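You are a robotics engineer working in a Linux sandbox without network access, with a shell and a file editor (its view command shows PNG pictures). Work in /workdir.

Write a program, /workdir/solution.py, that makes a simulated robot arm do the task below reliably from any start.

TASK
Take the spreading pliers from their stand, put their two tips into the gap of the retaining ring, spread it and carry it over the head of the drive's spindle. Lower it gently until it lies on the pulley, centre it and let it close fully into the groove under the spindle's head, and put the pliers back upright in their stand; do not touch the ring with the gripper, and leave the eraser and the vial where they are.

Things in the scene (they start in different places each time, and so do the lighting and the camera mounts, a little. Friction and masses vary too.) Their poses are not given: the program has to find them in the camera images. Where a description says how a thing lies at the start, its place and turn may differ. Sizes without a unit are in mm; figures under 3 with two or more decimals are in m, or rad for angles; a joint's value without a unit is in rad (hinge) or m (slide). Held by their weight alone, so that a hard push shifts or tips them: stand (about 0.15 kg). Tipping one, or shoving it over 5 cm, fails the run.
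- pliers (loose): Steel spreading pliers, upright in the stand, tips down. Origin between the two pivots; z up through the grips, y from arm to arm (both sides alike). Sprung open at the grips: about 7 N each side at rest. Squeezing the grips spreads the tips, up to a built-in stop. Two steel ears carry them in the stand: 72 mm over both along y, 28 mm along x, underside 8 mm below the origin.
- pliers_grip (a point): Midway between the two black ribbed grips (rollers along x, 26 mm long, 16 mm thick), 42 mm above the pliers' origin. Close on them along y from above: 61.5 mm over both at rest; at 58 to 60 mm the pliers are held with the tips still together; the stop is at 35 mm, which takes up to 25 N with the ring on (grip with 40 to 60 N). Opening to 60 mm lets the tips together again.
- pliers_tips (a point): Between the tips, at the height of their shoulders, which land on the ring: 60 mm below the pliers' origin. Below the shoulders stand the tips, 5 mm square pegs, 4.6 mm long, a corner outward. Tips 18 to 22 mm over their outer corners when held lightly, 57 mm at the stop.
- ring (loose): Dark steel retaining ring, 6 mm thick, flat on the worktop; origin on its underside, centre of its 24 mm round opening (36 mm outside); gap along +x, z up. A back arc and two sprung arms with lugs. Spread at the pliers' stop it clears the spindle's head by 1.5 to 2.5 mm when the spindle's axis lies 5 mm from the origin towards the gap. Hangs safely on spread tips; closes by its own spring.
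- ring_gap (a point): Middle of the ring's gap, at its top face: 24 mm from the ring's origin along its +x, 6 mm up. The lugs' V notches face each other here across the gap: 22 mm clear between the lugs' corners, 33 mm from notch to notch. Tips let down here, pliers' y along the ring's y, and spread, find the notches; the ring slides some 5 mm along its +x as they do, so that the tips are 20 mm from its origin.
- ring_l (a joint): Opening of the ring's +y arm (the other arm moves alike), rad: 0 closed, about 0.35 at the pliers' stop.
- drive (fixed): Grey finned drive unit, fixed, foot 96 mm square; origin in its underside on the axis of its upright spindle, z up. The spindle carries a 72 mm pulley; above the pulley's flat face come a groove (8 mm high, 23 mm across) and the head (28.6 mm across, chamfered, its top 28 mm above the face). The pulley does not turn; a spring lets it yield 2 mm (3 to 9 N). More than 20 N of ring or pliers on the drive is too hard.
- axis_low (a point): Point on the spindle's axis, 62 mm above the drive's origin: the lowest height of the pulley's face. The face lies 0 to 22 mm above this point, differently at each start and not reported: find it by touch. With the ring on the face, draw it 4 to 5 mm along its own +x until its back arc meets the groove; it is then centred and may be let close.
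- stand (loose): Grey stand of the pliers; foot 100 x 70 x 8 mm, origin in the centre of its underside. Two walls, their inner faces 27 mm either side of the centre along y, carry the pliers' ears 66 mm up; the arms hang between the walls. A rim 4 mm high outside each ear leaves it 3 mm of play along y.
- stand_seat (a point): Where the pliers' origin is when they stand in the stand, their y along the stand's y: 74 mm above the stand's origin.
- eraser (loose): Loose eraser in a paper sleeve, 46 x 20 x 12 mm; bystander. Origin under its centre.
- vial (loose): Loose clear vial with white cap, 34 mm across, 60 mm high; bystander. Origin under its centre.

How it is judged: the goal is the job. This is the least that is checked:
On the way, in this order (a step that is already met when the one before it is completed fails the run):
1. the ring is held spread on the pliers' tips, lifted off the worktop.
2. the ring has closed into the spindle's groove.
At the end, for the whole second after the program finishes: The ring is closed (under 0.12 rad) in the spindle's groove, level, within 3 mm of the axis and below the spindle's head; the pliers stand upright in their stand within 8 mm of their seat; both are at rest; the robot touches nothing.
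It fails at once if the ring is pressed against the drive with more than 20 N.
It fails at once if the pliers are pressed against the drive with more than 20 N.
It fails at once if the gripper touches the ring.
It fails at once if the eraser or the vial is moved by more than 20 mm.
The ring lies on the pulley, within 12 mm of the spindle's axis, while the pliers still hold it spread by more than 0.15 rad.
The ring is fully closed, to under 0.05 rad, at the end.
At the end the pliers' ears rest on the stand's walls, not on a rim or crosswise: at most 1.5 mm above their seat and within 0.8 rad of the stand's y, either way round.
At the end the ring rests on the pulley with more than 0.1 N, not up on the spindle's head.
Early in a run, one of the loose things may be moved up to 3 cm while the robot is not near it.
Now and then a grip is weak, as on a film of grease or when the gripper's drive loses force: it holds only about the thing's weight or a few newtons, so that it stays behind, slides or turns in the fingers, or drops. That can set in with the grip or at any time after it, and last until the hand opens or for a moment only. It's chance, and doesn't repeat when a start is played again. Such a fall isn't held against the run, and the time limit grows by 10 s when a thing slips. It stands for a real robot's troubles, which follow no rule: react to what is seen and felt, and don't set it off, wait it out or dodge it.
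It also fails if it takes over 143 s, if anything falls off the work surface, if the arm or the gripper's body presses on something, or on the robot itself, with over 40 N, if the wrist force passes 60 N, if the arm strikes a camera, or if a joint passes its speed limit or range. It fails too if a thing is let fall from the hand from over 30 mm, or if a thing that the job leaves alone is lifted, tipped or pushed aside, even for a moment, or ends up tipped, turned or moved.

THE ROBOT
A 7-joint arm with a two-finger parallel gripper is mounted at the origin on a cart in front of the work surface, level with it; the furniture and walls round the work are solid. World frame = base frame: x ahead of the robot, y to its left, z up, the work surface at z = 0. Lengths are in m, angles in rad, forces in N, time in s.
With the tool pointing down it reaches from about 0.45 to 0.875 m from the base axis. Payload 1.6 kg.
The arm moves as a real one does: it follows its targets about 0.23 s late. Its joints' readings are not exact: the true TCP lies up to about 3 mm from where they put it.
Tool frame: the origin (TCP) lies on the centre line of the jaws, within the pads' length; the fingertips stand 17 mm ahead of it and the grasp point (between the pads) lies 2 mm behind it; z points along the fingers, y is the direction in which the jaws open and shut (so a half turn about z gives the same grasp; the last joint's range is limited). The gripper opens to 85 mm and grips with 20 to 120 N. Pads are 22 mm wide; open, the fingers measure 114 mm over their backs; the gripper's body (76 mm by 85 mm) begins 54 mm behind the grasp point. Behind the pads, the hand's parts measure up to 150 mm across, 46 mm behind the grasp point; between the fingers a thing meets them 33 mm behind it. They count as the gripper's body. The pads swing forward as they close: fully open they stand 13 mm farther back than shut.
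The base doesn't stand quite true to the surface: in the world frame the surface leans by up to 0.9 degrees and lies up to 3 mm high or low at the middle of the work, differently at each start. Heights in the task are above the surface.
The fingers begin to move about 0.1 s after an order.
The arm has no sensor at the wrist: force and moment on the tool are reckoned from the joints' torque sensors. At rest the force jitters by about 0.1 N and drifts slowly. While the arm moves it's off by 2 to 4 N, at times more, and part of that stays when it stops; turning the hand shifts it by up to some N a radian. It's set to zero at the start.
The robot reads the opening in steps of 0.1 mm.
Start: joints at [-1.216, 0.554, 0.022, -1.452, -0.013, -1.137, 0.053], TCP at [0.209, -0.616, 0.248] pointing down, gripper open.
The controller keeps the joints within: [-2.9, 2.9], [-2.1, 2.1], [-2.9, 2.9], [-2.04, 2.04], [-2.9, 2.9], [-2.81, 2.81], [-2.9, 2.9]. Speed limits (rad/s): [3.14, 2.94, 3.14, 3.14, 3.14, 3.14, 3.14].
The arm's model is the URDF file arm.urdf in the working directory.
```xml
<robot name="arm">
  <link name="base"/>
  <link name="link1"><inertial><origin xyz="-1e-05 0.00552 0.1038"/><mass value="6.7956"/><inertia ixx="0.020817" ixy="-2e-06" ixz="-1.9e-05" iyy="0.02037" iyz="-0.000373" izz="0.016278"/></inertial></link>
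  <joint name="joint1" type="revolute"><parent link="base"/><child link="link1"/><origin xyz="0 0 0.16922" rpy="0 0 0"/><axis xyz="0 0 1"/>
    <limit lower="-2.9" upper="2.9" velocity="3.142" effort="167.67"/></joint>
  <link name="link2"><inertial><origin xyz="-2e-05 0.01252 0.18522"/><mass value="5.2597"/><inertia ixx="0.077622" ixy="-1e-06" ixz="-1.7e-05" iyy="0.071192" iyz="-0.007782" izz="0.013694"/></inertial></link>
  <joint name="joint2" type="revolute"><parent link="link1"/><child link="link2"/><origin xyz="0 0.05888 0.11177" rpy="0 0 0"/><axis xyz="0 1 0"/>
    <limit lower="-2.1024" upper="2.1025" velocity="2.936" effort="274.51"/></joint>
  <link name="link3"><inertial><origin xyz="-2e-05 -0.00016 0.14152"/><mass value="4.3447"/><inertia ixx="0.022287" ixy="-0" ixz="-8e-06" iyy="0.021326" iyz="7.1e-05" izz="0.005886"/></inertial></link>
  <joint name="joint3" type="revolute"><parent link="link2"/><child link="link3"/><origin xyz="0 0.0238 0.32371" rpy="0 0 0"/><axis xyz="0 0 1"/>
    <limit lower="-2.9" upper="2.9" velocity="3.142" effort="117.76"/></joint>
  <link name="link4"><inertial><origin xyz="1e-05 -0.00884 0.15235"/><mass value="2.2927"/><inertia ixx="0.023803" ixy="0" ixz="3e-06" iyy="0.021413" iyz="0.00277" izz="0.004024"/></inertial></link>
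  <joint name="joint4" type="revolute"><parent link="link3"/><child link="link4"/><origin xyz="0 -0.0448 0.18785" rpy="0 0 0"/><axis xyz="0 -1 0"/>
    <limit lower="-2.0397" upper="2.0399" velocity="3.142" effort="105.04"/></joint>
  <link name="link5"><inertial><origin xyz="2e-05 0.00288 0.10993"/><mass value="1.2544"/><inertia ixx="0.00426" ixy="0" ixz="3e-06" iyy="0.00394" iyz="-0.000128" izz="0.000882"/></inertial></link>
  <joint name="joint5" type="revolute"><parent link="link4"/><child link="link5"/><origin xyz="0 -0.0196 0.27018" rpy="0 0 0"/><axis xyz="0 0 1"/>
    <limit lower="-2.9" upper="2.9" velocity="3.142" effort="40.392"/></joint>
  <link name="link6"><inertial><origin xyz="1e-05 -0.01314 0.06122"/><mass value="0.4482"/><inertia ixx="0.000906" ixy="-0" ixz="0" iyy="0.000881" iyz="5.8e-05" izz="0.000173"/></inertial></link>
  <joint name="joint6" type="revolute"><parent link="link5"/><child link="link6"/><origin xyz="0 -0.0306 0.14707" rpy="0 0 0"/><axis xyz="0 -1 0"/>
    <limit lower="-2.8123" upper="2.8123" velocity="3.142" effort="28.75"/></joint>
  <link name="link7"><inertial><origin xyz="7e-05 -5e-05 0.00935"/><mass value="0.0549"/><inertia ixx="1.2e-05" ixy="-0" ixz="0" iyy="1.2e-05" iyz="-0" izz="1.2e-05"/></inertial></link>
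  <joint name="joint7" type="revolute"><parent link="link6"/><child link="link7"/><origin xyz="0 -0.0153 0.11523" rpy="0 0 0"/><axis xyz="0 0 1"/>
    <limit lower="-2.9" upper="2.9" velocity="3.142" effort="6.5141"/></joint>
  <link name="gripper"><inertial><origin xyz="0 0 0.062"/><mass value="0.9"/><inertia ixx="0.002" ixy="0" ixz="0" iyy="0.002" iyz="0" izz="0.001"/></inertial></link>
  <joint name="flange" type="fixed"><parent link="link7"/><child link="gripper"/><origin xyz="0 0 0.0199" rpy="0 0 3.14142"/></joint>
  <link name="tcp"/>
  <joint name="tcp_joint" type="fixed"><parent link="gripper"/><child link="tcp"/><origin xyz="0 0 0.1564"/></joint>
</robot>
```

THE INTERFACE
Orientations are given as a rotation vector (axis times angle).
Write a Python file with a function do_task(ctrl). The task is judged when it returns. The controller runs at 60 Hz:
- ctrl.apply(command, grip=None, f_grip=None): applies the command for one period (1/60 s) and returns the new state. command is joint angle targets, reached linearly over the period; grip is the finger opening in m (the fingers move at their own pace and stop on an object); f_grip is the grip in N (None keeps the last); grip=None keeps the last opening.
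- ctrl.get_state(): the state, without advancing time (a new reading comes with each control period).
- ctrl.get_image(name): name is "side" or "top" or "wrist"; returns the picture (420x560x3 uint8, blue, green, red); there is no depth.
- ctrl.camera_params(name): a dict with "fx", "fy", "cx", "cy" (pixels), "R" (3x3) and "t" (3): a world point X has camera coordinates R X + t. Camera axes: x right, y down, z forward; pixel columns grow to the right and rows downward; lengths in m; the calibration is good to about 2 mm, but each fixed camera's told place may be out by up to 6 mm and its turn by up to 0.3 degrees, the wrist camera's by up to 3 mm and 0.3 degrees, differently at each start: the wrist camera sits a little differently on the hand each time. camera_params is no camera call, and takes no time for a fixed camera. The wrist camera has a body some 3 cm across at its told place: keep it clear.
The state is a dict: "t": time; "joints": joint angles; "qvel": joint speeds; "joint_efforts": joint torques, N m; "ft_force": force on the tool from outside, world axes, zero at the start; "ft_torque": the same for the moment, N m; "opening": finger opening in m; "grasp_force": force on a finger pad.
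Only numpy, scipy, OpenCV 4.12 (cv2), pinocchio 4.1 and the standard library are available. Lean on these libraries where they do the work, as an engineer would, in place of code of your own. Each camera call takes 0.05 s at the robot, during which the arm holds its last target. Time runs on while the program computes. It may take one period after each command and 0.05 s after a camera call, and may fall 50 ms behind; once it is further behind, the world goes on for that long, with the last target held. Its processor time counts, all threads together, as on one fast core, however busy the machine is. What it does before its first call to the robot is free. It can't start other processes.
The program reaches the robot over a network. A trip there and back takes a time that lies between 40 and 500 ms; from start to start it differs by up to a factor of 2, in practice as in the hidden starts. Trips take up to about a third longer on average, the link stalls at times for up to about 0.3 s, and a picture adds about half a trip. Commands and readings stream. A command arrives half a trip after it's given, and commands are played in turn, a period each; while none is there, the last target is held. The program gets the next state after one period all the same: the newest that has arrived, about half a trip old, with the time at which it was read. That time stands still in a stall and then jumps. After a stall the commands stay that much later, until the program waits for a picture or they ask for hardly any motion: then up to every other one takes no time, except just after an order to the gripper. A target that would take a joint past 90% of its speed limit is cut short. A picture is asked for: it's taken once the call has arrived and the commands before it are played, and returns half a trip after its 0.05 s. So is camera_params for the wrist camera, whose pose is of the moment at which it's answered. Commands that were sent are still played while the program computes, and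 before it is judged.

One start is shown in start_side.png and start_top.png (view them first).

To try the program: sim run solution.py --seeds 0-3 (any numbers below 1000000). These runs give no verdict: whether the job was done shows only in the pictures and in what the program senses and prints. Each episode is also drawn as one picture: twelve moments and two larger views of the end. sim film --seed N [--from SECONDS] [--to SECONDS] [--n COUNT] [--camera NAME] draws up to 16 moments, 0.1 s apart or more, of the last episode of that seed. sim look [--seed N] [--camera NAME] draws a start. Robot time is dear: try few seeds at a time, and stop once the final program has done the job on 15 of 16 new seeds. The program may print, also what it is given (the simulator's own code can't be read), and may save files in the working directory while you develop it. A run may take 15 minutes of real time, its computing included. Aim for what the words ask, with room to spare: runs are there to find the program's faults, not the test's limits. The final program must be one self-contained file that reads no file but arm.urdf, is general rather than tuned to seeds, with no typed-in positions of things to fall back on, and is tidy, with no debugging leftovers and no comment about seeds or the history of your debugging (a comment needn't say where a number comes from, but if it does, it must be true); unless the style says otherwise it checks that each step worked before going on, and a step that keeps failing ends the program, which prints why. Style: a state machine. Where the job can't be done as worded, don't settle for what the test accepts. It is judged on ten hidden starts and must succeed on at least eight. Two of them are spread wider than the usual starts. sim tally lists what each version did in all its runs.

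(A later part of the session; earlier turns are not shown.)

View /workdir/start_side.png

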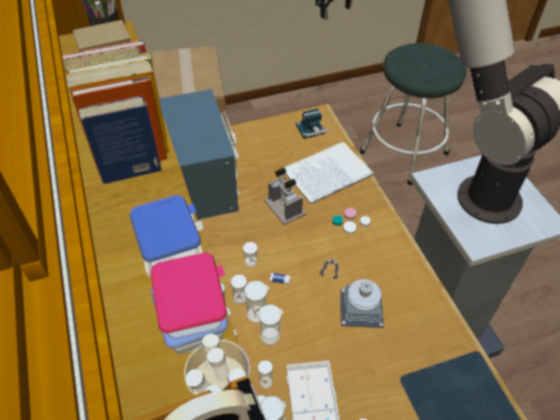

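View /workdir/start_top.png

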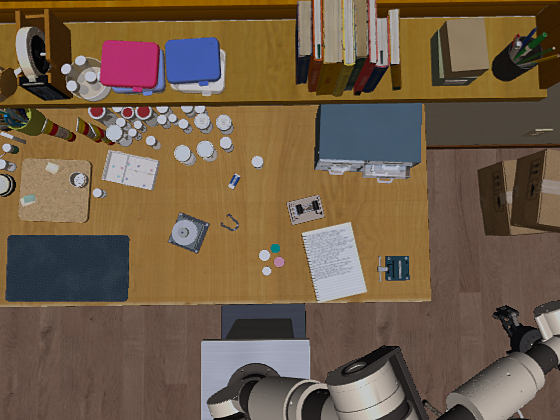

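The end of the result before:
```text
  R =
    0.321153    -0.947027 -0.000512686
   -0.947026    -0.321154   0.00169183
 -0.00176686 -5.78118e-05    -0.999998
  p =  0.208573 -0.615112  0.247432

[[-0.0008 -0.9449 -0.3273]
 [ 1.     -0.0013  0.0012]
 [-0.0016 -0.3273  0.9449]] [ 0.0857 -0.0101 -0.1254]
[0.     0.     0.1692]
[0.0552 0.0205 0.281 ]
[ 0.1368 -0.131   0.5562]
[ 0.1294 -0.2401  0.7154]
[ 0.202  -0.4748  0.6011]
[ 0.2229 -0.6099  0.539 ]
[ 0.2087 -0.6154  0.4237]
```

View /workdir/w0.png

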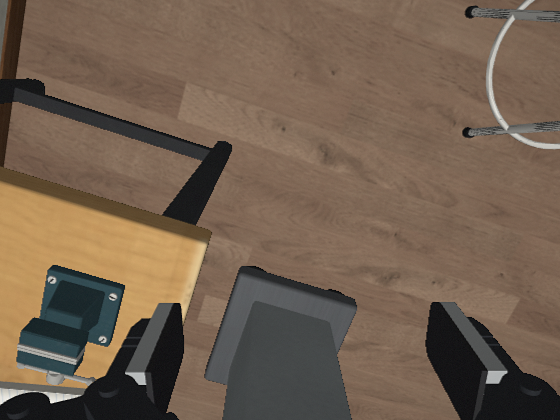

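```bash
cd /workdir; sim look --seed 0 --camera top; cp pics/look_0.png t0.png;  sim look --seed 0 --camera side; cp pics/look_0.png s0.png
python3 -c "
import cv2,numpy as np
a=cv2.imread('t0.png');b=cv2.imread('s0.png');print(abs(a.astype(int)-cv2.imread('start_top.png')).mean())
cv2.imwrite('m.png',cv2.resize(np.vstack([a,b]),None,fx=2,fy=2,interpolation=cv2.INTER_CUBIC))"
```

View /workdir/m.png

```text
picture: /workdir/pics/look_15.png
picture: /workdir/pics/look_16.png
cp: cannot stat 'pics/look_0.png': No such file or directory
cp: cannot stat 'pics/look_0.png': No such file or directory
[ WARN:0@0.008] global loadsave.cpp:275 findDecoder imread_('t0.png'): can't open/read file: check file path/integrity
[ WARN:0@0.009] global loadsave.cpp:275 findDecoder imread_('s0.png'): can't open/read file: check file path/integrity
Traceback (most recent call last):
  File "<string>", line 3, in <module>
    a=cv2.imread('t0.png');b=cv2.imread('s0.png');print(abs(a.astype(int)-cv2.imread('start_top.png')).mean())
                                                            ^^^^^^^^
AttributeError: 'NoneType' object has no attribute 'astype'
```

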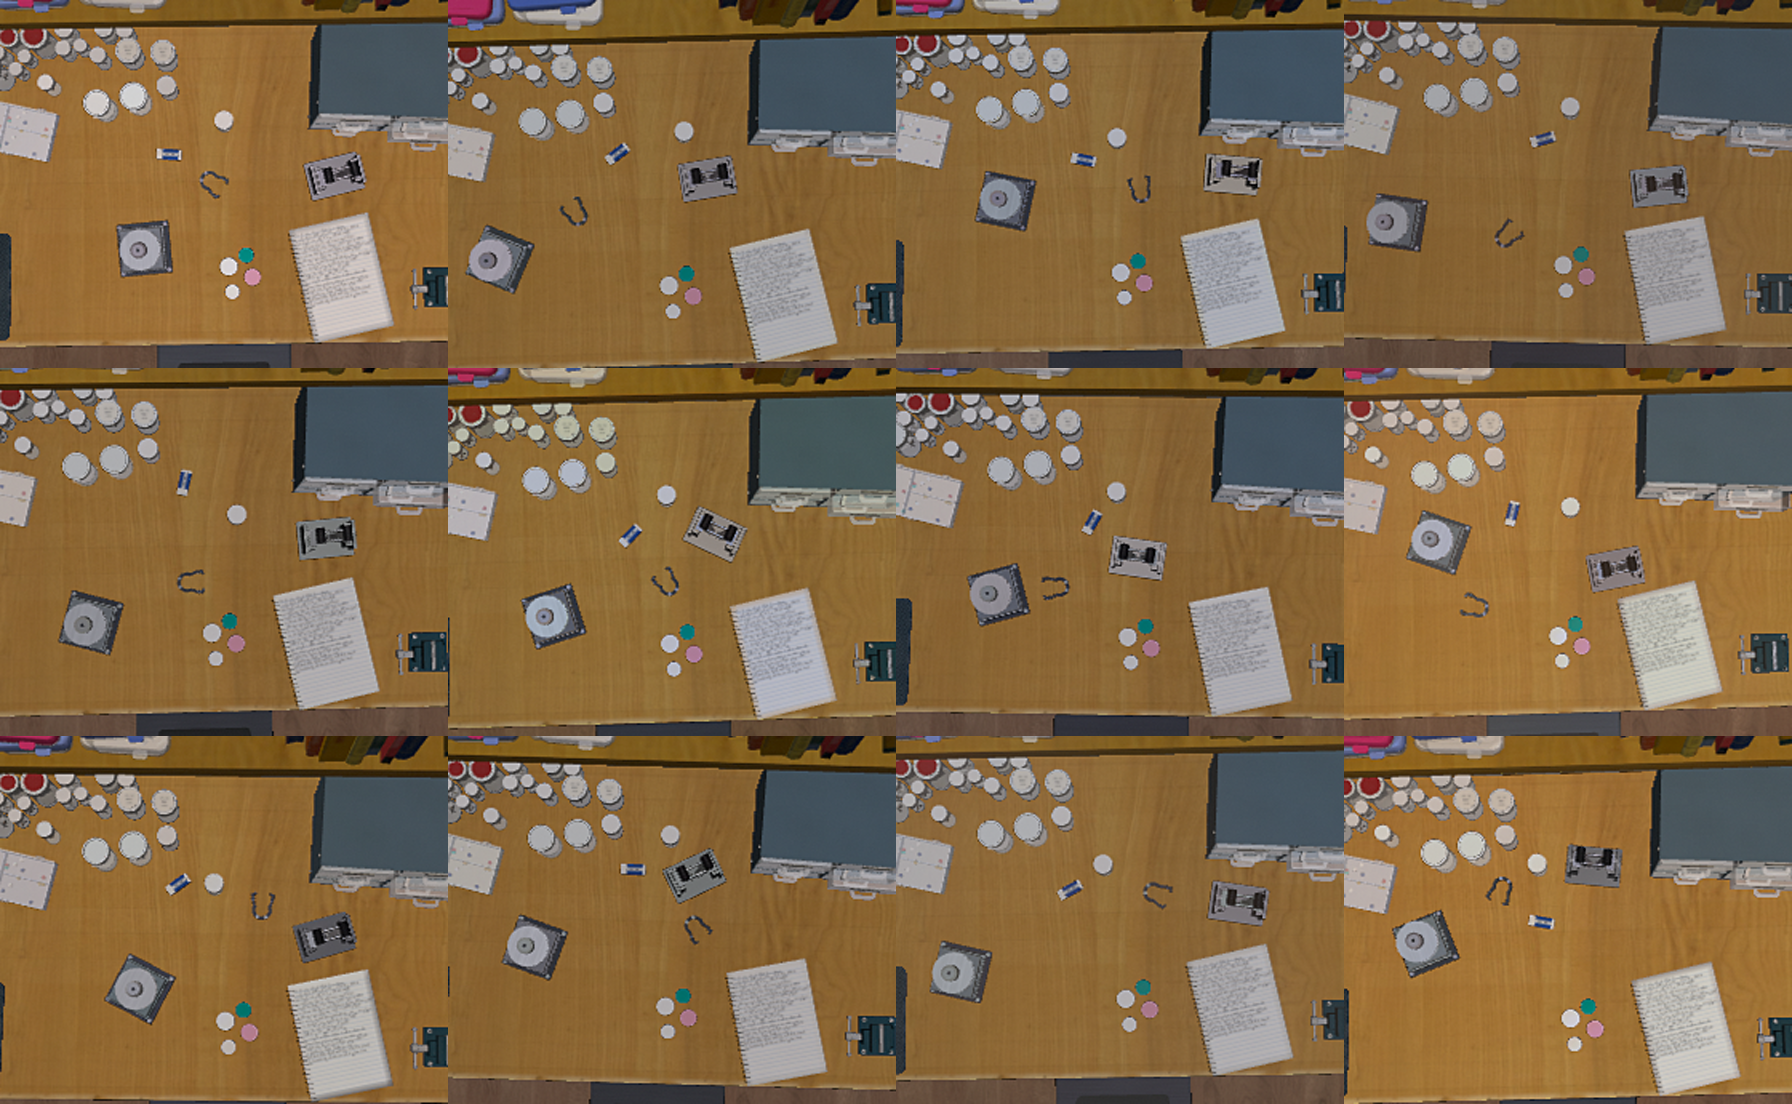

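```bash
cd /workdir; cp pics/look_15.png dev/t0.png; cp pics/look_16.png dev/s0.png; rm w0.png
python3 -c "
import cv2,numpy as np
a=cv2.imread('dev/t0.png');b=cv2.imread('dev/s0.png');print(abs(a.astype(int)-cv2.imread('start_top.png')).mean())
cv2.imwrite('m.png',cv2.resize(np.vstack([a,b]),None,fx=2,fy=2,interpolation=cv2.INTER_CUBIC))"
```

View /workdir/m.png

```text
27.087925170068026
```

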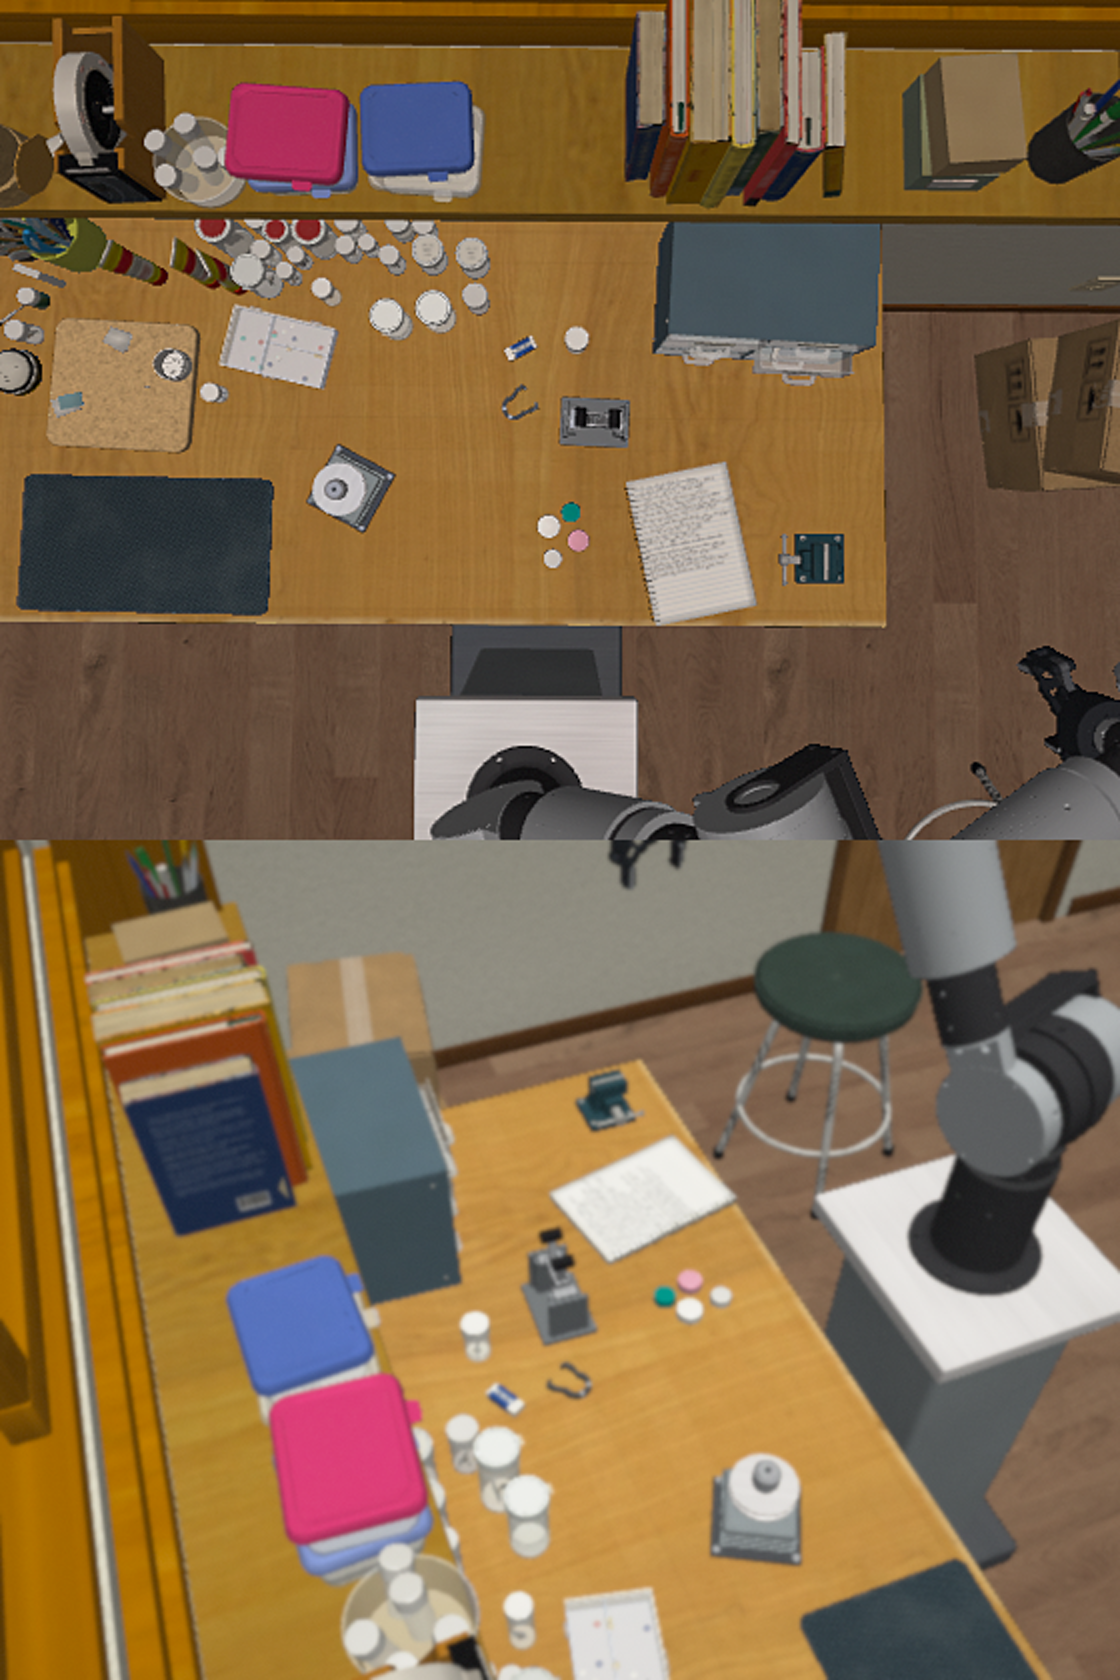

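```bash
cd /workdir; cat > dev/tri.py <<E
import numpy as np,cv2
np.set_printoptions(precision=3,suppress=True)
def P(f,cx,cy,R,t): return np.array([[f,0,cx],[0,f,cy],[0,0,1]])@np.c_[np.array(R),t]
A=P(481.83,279.68,206.39,[[0.0027,-1,-0.0068],[-0.9981,-0.0023,-0.0609],[0.0609,0.0069,-0.9981]],[-0.0464,0.564,1.3783])
B=P(557.15,283.55,212.55,[[-0.9362,0.3516,-0.0035],[0.2698,0.7119,-0.6484],[-0.2255,-0.608,-0.7613]],[0.5312,-0.028,1.4729])
def tri(n,a,b):
    X=cv2.triangulatePoints(A,B,np.array(a,float)/2,(np.array(b,float)-[0,840])/2).ravel();print(n,X[:3]/X[3])
tri('cab top',(668,337),(441,1177));tri('cab top2',(877,345),(401,1039));tri('cab bot',(654,352),(459,1282))
tri('pink tab',(302,187),(415,1411));tri('book',(640,182),(295,1207));tri('head',(335,489),(767,1470));tri('ring',(516,407),(577,1380));tri('grips',(597,418),(557,1248));tri('jar',(433,308),(497,1447));tri('booktop',(680,133),(266,1015))
E
python3 dev/tri.py
```

```text
cab top [ 0.653 -0.186  0.183]
cab top2 [ 0.636 -0.448  0.187]
cab bot [ 0.652 -0.183 -0.006]
pink tab [0.786 0.238 0.37 ]
book [ 0.829 -0.143  0.242]
head [0.451 0.259 0.108]
ring [0.568 0.021 0.005]
grips [ 0.548 -0.095  0.112]
jar [0.698 0.13  0.099]
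booktop [ 0.808 -0.165  0.471]
```

```bash
cd /workdir; cat > dev/kin.py <<'E'
import numpy as np, cv2, pinocchio as pin
from scipy.spatial.transform import Rotation
DT=1/60
class Kin:
    def __init__(s):
        s.model=pin.buildModelFromUrdf('arm.urdf'); s.data=s.model.createData(); s.tcp=s.model.getFrameId('tcp')
    def fk(s,q):
        pin.framesForwardKinematics(s.model,s.data,q); return s.data.oMf[s.tcp].copy()
    def ik(s,pose,q):
        R=pin.rpy.rpyToMatrix(np.pi,pose[4],pose[3]); q=q.copy(); q[2]=pose[5]; free=[0,1,3,4,5,6]
        for _ in range(30):
            T=s.fk(q); e=np.r_[pose[:3]-T.translation,pin.log3(R@T.rotation.T)]
            if abs(e).max()<1e-6: break
            J=pin.computeFrameJacobian(s.model,s.data,q,s.tcp,pin.LOCAL_WORLD_ALIGNED)[:,free]
            d=np.linalg.solve(J,e); q[free]+=d*min(1,0.3/abs(d).max())
        return q
E
cat > dev/k.py <<'E'
from kin import *
np.set_printoptions(precision=2,suppress=True)
k=Kin();q0=np.array([0,0.554,0,-1.452,0,-1.137,0])
for r in(0.42,0.45,0.48,0.55,0.7):
  for z in (0.1,0.2,0.25,0.3):
    print(r,z,k.ik(np.array([r,0,z,0,0,0]),q0),k.ik(np.array([r,0,z,0,0,0.8]),q0))
E
python3 dev/k.py
```

```text
0.42 0.1 [ 0.07  0.41  0.   -2.19 -0.   -0.54  0.07] [-0.58  0.36  0.8  -2.37 -0.49 -0.57  0.61]
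0.42 0.2 [ 0.07  0.23  0.   -2.1  -0.   -0.81  0.07] [-0.62  0.14  0.8  -2.24 -0.14 -0.8   0.28]
0.42 0.25 [ 0.07  0.16  0.   -2.04 -0.   -0.94  0.07] [-0.65  0.05  0.8  -2.17 -0.05 -0.93  0.18]
0.42 0.3 [ 0.07  0.1   0.   -1.96 -0.   -1.08  0.07] [-0.68 -0.02  0.8  -2.09  0.02 -1.07  0.11]
0.45 0.1 [ 0.06  0.45  0.   -2.12 -0.   -0.57  0.06] [-0.57  0.41  0.8  -2.3  -0.52 -0.62  0.62]
0.45 0.2 [ 0.06  0.28  0.   -2.03  0.   -0.83  0.06] [-0.6   0.2   0.8  -2.18 -0.2  -0.83  0.32]
0.45 0.25 [ 0.06  0.21  0.   -1.97 -0.   -0.96  0.06] [-0.63  0.12  0.8  -2.11 -0.1  -0.95  0.23]
0.45 0.3 [ 0.06  0.16  0.   -1.9  -0.   -1.09  0.06] [-0.66  0.05  0.8  -2.03 -0.04 -1.08  0.16]
0.48 0.1 [ 0.06  0.49  0.   -2.04 -0.   -0.61  0.06] [-0.57  0.45  0.8  -2.22 -0.54 -0.66  0.62]
0.48 0.2 [ 0.06  0.33  0.   -1.96  0.   -0.85  0.06] [-0.59  0.26  0.8  -2.11 -0.25 -0.86  0.35]
0.48 0.25 [ 0.06  0.26  0.   -1.9   0.   -0.98  0.06] [-0.61  0.18  0.8  -2.04 -0.16 -0.97  0.27]
0.48 0.3 [ 0.06  0.21  0.   -1.83  0.   -1.1   0.06] [-0.63  0.12  0.8  -1.97 -0.1  -1.09  0.21]
0.55 0.1 [ 0.05  0.58  0.   -1.86 -0.   -0.7   0.05] [-0.55  0.56  0.8  -2.05 -0.58 -0.77  0.61]
0.55 0.2 [ 0.05  0.44  0.   -1.78 -0.   -0.92  0.05] [-0.56  0.39  0.8  -1.95 -0.34 -0.94  0.41]
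0.55 0.25 [ 0.05  0.38  0.   -1.73  0.   -1.03  0.05] [-0.57  0.32  0.8  -1.88 -0.27 -1.04  0.35]
0.55 0.3 [ 0.05  0.34  0.   -1.66  0.   -1.15  0.05] [-0.57  0.27  0.8  -1.81 -0.21 -1.15  0.29]
0.7 0.1 [ 0.04  0.79  0.   -1.42  0.   -0.93  0.04] [-0.46  0.79  0.8  -1.61 -0.64 -1.02  0.54]
0.7 0.2 [ 0.04  0.69  0.   -1.34  0.   -1.11  0.04] [-0.46  0.67  0.8  -1.52 -0.5  -1.17  0.44]
0.7 0.25 [ 0.04  0.65  0.   -1.28  0.   -1.21  0.04] [-0.45  0.62  0.8  -1.46 -0.45 -1.25  0.4 ]
0.7 0.3 [ 0.04  0.62  0.   -1.21  0.   -1.31  0.04] [-0.44  0.58  0.8  -1.39 -0.41 -1.35  0.37]
```

```bash
cd /workdir; mkdir -p data; cat > dev/base.py <<'E'
import pickle
class Arm:
    def __init__(s,ctrl):
        s.k=Kin(); s.c=ctrl; s.st=ctrl.get_state(); s.q=np.array(s.st['joints']); T=s.k.fk(s.q)
        s.pose=np.r_[T.translation,np.arctan2(T.rotation[1,0],T.rotation[0,0]),0,s.q[2]]; s.log=[]; s.shots=[]; s.g=None; s.f=None
    def step(s):
        s.st=s.c.apply(s.q,s.g,s.f); s.log.append((s.pose.copy(),s.q.copy(),s.g,s.st))
    def wait(s,t):
        for _ in range(int(t*60)): s.step()
    def move(s,goal,v=0.3,w=1.5,tmin=0.5):
        goal=np.array(goal,float); a=s.pose.copy(); d=goal-a
        T=max(tmin,1.875*np.linalg.norm(d[:3])/v,1.875*abs(d[3:]).max()/w); n=int(T*60)
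        for i in range(1,n+1):
            u=i/n; s.pose=a+d*u**3*(10-15*u+6*u*u); s.q=s.k.ik(s.pose,s.q); s.step()
        print(np.round(s.q,2))
    def shot(s,name,wait=0.6):
        s.wait(wait); im=s.c.get_image('wrist'); p=s.c.camera_params('wrist'); s.wait(0.1)
        s.shots.append(dict(name=name,im=im,p=p,q=s.q.copy(),st=s.st,pose=s.pose.copy()))
    def save(s,f): pickle.dump((s.log,s.shots),open(f,'wb'))
E
cat dev/kin.py dev/base.py > dev/p1.py; cat >> dev/p1.py <<'E'
def do_task(ctrl):
    a=Arm(ctrl)
    a.move([.42,-.35,.30,-.7,0,0],v=.5)
    a.move([.451,.259,.22,.5+1.57,0,-.3],v=.5); a.shot('d0')
    a.move([.451,.259,.22,.5,0,-.3]); a.shot('d1')
    a.move([.451,.259,.22,.5-1.57,0,-.3]); a.shot('d2')
    a.move([.445,.275,.16,.5-1.57,0,-.3]); a.shot('d3')
    a.move([.568,.021,.2,0,0,-.3]); a.move([.568,.021,.11,0,0,-.3]); a.shot('r0')
    a.move([.535,.031,.04,0,0,-.3]); a.shot('r1')
    a.move([.50,.031,.04,0,0,-.3]); a.shot('r2')
    a.move([.535,.031,.2,0,0,-.3])
    a.move([.548,-.095,.2,0,0,-.3]); a.shot('s0')
    a.move([.548,-.095,.15,0,0,-.3]); a.shot('s1')
    a.move([.548,-.095,.17,-1.57,0,-.6]); a.shot('s2')
    a.move([.548,-.095,.2,-3.14,0,-.9]); a.shot('s3')
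    a.move([.548,-.095,.15,-3.14,0,-.9]); a.shot('s4')
    a.save('data/p1.pkl')
E
sim run dev/p1.py --seeds 0
cat > dev/show.py <<'E'
import pickle,sys,cv2,numpy as np
def montage(ims,n,f='m.png'):
    ims=list(ims)
    while len(ims)%n: ims.append(ims[0]*0)
    cv2.imwrite(f,np.vstack([np.hstack(ims[i:i+n]) for i in range(0,len(ims),n)]))
if __name__=='__main__':
    log,sh=pickle.load(open(sys.argv[1],'rb'))
    montage([cv2.putText(s['im'].copy(),s['name'],(5,20),0,.7,(0,0,255),2) for s in sh],3)
E
python3 dev/show.py data/p1.pkl
```

View /workdir/m.png

```text
seed 0: ran (38.38 s)
  peaks (forces smoothed over 0.04 s; joint_speed as a share of its limit): {'wrist_N': 1.18, 'joint_speed': 0.48}
  printed:
    [-0.64  0.33  0.   -1.67  0.   -1.14  0.06]
    [ 0.8   0.43 -0.3  -1.78  0.15 -0.95 -1.63]
    [ 0.8   0.43 -0.3  -1.78  0.15 -0.95 -0.06]
    [ 0.8   0.43 -0.3  -1.78  0.15 -0.95  1.51]
    [ 0.83  0.52 -0.3  -1.82  0.2  -0.83  1.5 ]
    [ 0.29  0.54 -0.3  -1.67  0.19 -0.96 -0.07]
    [ 0.29  0.66 -0.3  -1.73  0.26 -0.79 -0.13]
    [ 0.32  0.74 -0.3  -1.84  0.35 -0.62 -0.2 ]
    [ 0.33  0.7  -0.3  -1.93  0.36 -0.56 -0.21]
    [ 0.33  0.49 -0.3  -1.75  0.17 -0.93 -0.04]
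    [ 0.09  0.52 -0.3  -1.7   0.18 -0.95 -0.28]
    [ 0.09  0.59 -0.3  -1.74  0.22 -0.85 -0.31]
    [ 0.27  0.67 -0.6  -1.66  0.45 -0.95  1.08]
    [ 0.41  0.78 -0.9  -1.59  0.67 -1.1   2.48]
    [ 0.4   0.86 -0.9  -1.62  0.76 -1.04  2.41]
seed 0 drawn, picture: /workdir/pics/film_2_0.png
1 run
```

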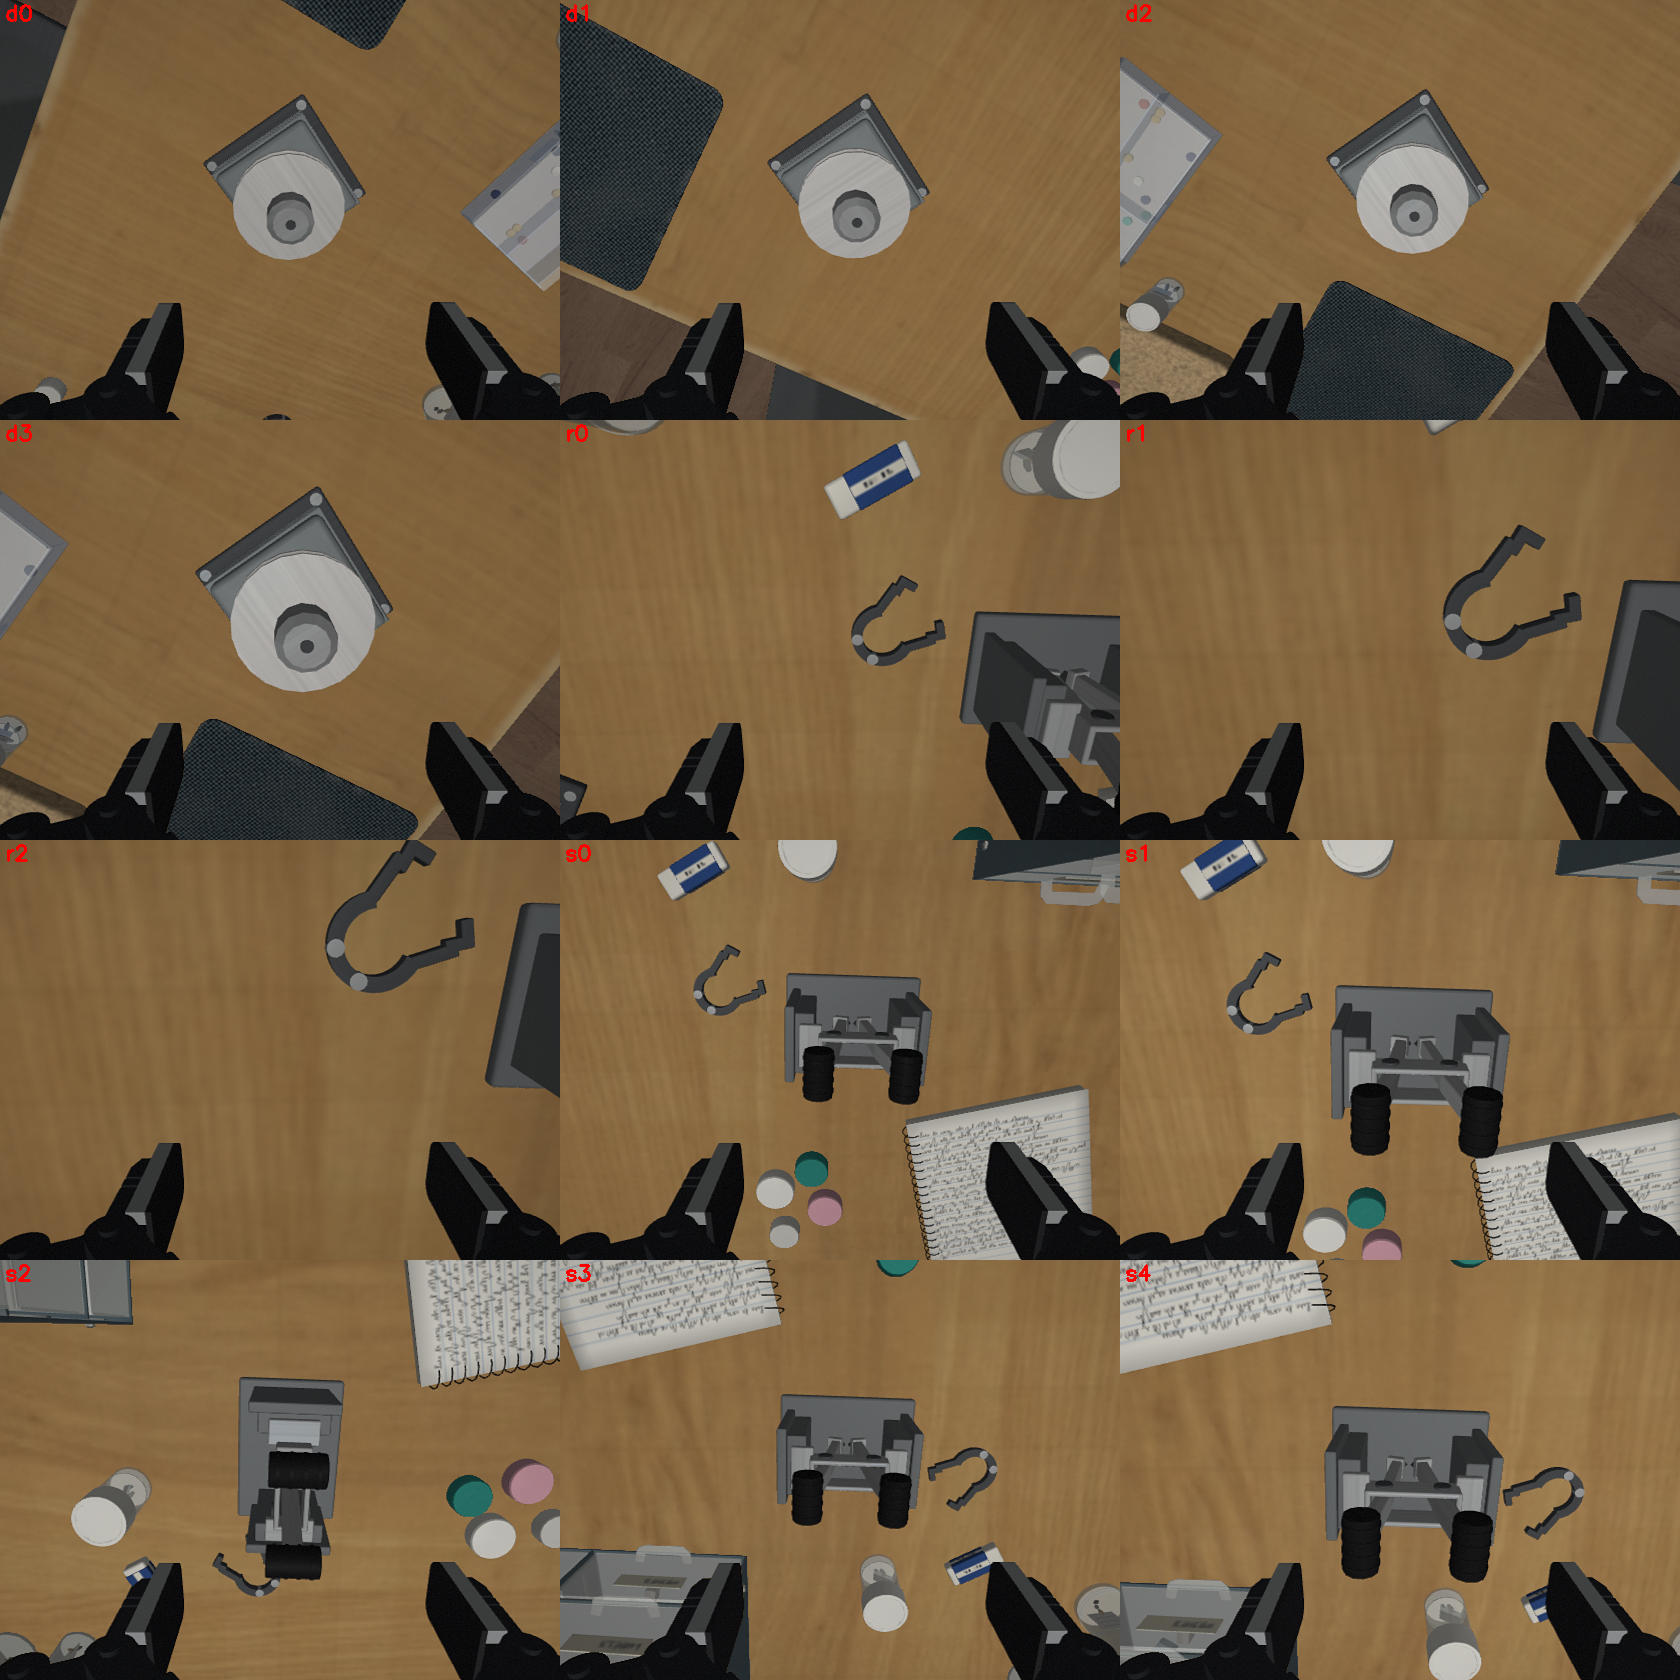

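```bash
cd /workdir; cat > dev/a1.py <<'E'
from kin import *; from show import *
np.set_printoptions(precision=2,suppress=True,linewidth=200)
log,sh=pickle.load(open('data/p1.pkl','rb'));k=Kin()
for s in sh:
    T=k.fk(s['st']['joints']);C=pin.SE3(s['p']['R'],s['p']['t']).inverse();X=T.inverse()*C
    print(s['name'],X.translation*1e3,pin.log3(X.rotation)*1e3,(s['st']['joints']-s['q'])*1e3,(T.translation-s['pose'][:3])*1e3,s['st']['ft_force'])
S={s['name']:s for s in sh}
def crop(n,x,y,w=200): return cv2.resize(cv2.convertScaleAbs(S[n]['im'][y:y+w,x:x+w],alpha=1.4),(800,800),interpolation=cv2.INTER_CUBIC)
montage([crop('d3',200,90),crop('r1',305,90,170),crop('s1',200,130),crop('s2',190,115,210)],2)
E
python3 dev/a1.py
```

View /workdir/m.png

```text
d0 [  85.79  -10.06 -125.38] [-262.8  -260.72 1555.95] [-0.01 -0.01 -0.02 -0.01  0.01  0.   -0.01] [ 0.   -0.02  0.  ] [ -2.86 -12.79  -0.92]
d1 [  85.77  -10.05 -125.36] [-262.83 -260.75 1555.99] [ 0.01 -0.03  0.    0.01 -0.    0.   -0.01] [0.   0.01 0.01] [-8.5  -6.14 -0.14]
d2 [  85.76  -10.06 -125.38] [-262.79 -260.74 1555.96] [-0.02  0.01 -0.   -0.   -0.   -0.   -0.01] [ 0.   -0.01 -0.  ] [-0.49  0.44 -1.65]
d3 [  85.78  -10.07 -125.39] [-262.78 -260.76 1555.92] [ 0.   -0.03 -0.29  0.    0.01 -0.01  0.04] [ 0.07 -0.13  0.05] [-2.99  0.63 -0.27]
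r0 [  85.79  -10.07 -125.41] [-262.77 -260.69 1555.96] [-0.01 -0.06  0.17  0.01  0.01 -0.   -0.  ] [0.02 0.09 0.01] [-6.82 -2.79 -0.24]
r1 [  85.78  -10.06 -125.4 ] [-262.77 -260.73 1555.99] [ 0.01 -0.04  0.17  0.03 -0.    0.02 -0.02] [0.03 0.1  0.  ] [-6.39 -2.46 -0.3 ]
r2 [  85.78  -10.06 -125.36] [-262.8  -260.73 1555.98] [-0.01 -0.   -0.21  0.01 -0.01 -0.01 -0.01] [ 0.01 -0.12  0.03] [-6.46 -1.45 -0.88]
s0 [  85.78  -10.17 -125.38] [-262.8  -260.69 1555.83] [ 0.14 -0.03  0.24 -0.01 -0.04 -0.02 -0.01] [ 0.04  0.2  -0.01] [-7.5  -2.06  0.07]
s1 [  85.77  -10.06 -125.39] [-262.79 -260.72 1555.96] [ 0.06  0.   -0.17  0.02  0.02  0.01 -0.  ] [-0.   -0.05  0.02] [-6.93 -2.05 -1.19]
s2 [  85.76  -10.07 -125.38] [-262.79 -260.8  1555.94] [-0.02  0.02  0.   -0.01 -0.04 -0.01  0.01] [-0.01 -0.02 -0.01] [ 1.77 -0.34  0.36]
s3 [  85.78  -10.07 -125.37] [-262.77 -260.74 1555.98] [-0.01 -0.02  0.02  0.01  0.02 -0.01 -0.  ] [0.01 0.01 0.01] [ 3.34 -9.33 -0.25]
s4 [  85.77  -10.05 -125.38] [-262.82 -260.72 1555.98] [ 0.   -0.03 -0.34  0.01  0.01  0.   -0.03] [-0.01 -0.16  0.12] [ 2.4  -8.31  1.06]
```

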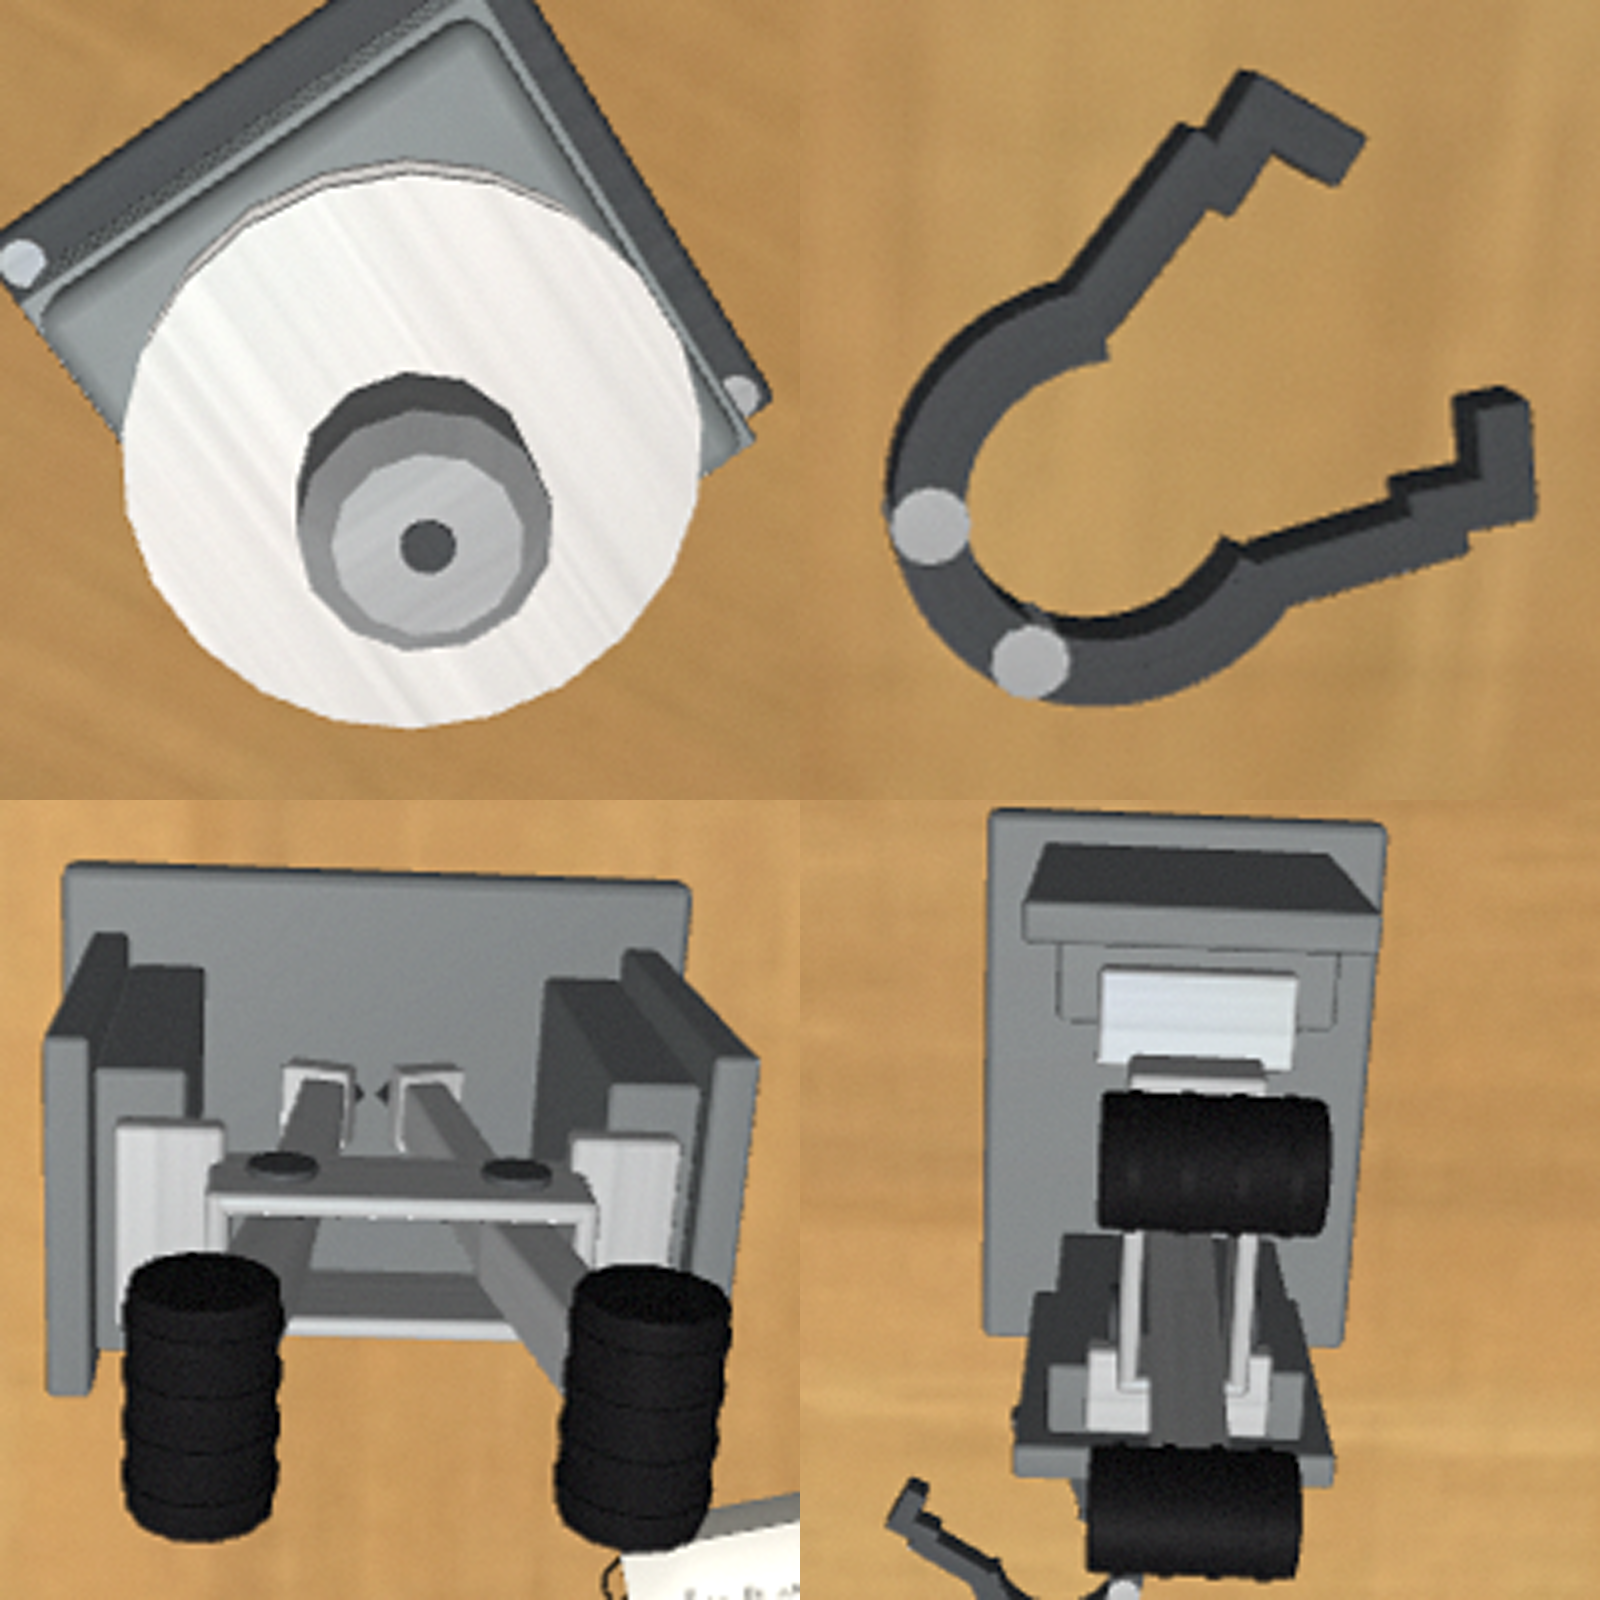

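```bash
cd /workdir; cat > dev/a2.py <<'E'
from kin import *; from show import *
np.set_printoptions(precision=2,suppress=True,linewidth=200)
log,sh=pickle.load(open('data/p1.pkl','rb'));k=Kin()
S={s['name']:s for s in sh}
def P(n):
    p=S[n]['p'];return np.array([[p['fx'],0,p['cx']],[0,p['fy'],p['cy']],[0,0,1]])@np.c_[p['R'],p['t']]
def tri(obs):
    A=np.vstack([[u*P(n)[2]-P(n)[0],v*P(n)[2]-P(n)[1]] for n,(u,v) in obs.items()]);X=np.linalg.lstsq(A[:,:3],-A[:,3],rcond=None)[0]
    r=[(lambda x:x[:2]/x[2])(P(n)@np.r_[X,1])-o for n,o in obs.items()];print(X*1e3,np.ravel(r));return X
def blob(n,x,y,dark=False):
    g=S[n]['im'][:,:,0].astype(float); c=g[y,x]
    m=(g<c+30) if dark else (g>c-35)
    _,l=cv2.connectedComponents(m.astype(np.uint8)); yy,xx=np.nonzero(l==l[y,x]); return np.array([xx.mean(),yy.mean()])
a=tri({n:blob(n,*p) for n,p in dict(r0=(297,220),r1=(332,202),r2=(336,108),s0=(138,155),s1=(112,166)).items()})
b=tri({n:blob(n,*p) for n,p in dict(r0=(312,239),r1=(354,230),r2=(358,142),s0=(151,170),s1=(128,188)).items()})
print(np.linalg.norm(a-b))
tri({n:blob(n,*p,True) for n,p in dict(d0=(290,224),d1=(297,223),d2=(294,216),d3=(307,226)).items()})
ey=(a-b)/np.linalg.norm(a-b);ey[2]=0;ex=np.cross(ey,[0,0,1]);o=(a+b)/2+ex*.013;o[2]-=.0003
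ims=[]
for n in('r1','r2'):
    s=1/12e3;H=P(n)@np.array([np.r_[ex*s,0],np.r_[-ey*s,0],np.r_[o-ex*.025+ey*.03,1]]).T
    im=cv2.warpPerspective(cv2.convertScaleAbs(S[n]['im'],alpha=2),H,(840,720),flags=cv2.INTER_CUBIC|cv2.WARP_INVERSE_MAP)
    for i in range(0,840,60): im[:,i]=im[:,i]//2+60
    for i in range(0,720,60): im[i]=im[i]//2+60
    for r in(12,18):cv2.circle(im,(300,360),r*12,(0,0,255))
    ims.append(im)
montage(ims,2)
def back(n,u,v,z):
    x0,y0,w,ox=dict(s1=(200,130,200,0),s2=(190,115,210,800))[n]
    u=(u-ox+.5)*w/800+x0-.5;v=(v-800+.5)*w/800+y0-.5
    M=P(n);x=np.linalg.solve(np.c_[M[:,:2],M[:,2]*z+M[:,3]],[u,v,1]);return x[:2]/x[2]*1e3
for nm,n,z,pts in [('foot','s2',.008,[(989,812),(1387,828),(983,1333),(1343,1346)]),('rim','s2',.07,[(1025,901),(1381,913),(1025,941),(1378,953),(1015,1474),(1334,1483)]),('wall','s2',.066,[(1057,945),(1338,953),(1057,1020)]),('ear','s2',.07,[(1102,970),(1298,977),(1098,1062),(1088,1428),(1268,1435)]),('shoulder','s1',.018,[(284,1068),(350,1070),(345,1148),(397,1072),(463,1070),(395,1150)])]:
    print(nm,[back(n,*p,z) for p in pts])
E
python3 dev/a2.py
```

View /workdir/m.png

```text
[569.75  18.56   7.45] [-0.51  0.28  0.25  1.    0.8   2.09 -0.81 -0.85  0.8  -1.03]
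[557.62   9.65   7.19] [-0.4   0.25  0.19  0.96  0.44  1.84 -0.73 -0.72  0.84 -1.01]
0.015052091888431355
[451.24 256.08 113.7 ] [-0.58  0.23 -0.3   0.05 -0.27 -0.28 -0.5   0.25]
foot [array([ 581.09, -146.52]), array([ 512.05, -143.77]), array([584.93, -47.64]), array([515.35, -44.83])]
rim [array([ 571.49, -141.81]), array([ 522.21, -140.13]), array([ 571.6 , -136.23]), array([ 522.34, -134.52]), array([574.84, -52.22]), array([524.96, -50.58])]
wall [array([ 567.31, -134.86]), array([ 527.39, -133.7 ]), array([ 567.46, -123.95])]
ear [array([ 560.9 , -132.12]), array([ 533.39, -131.11]), array([ 561.53, -118.78]), array([563.38, -60.25]), array([535.53, -59.02])]
shoulder [array([554.39, -82.75]), array([554.05, -93.11]), array([541.03, -92.43]), array([ 553.71, -100.5 ]), array([ 554.02, -110.86]), array([ 540.68, -100.41])]
```

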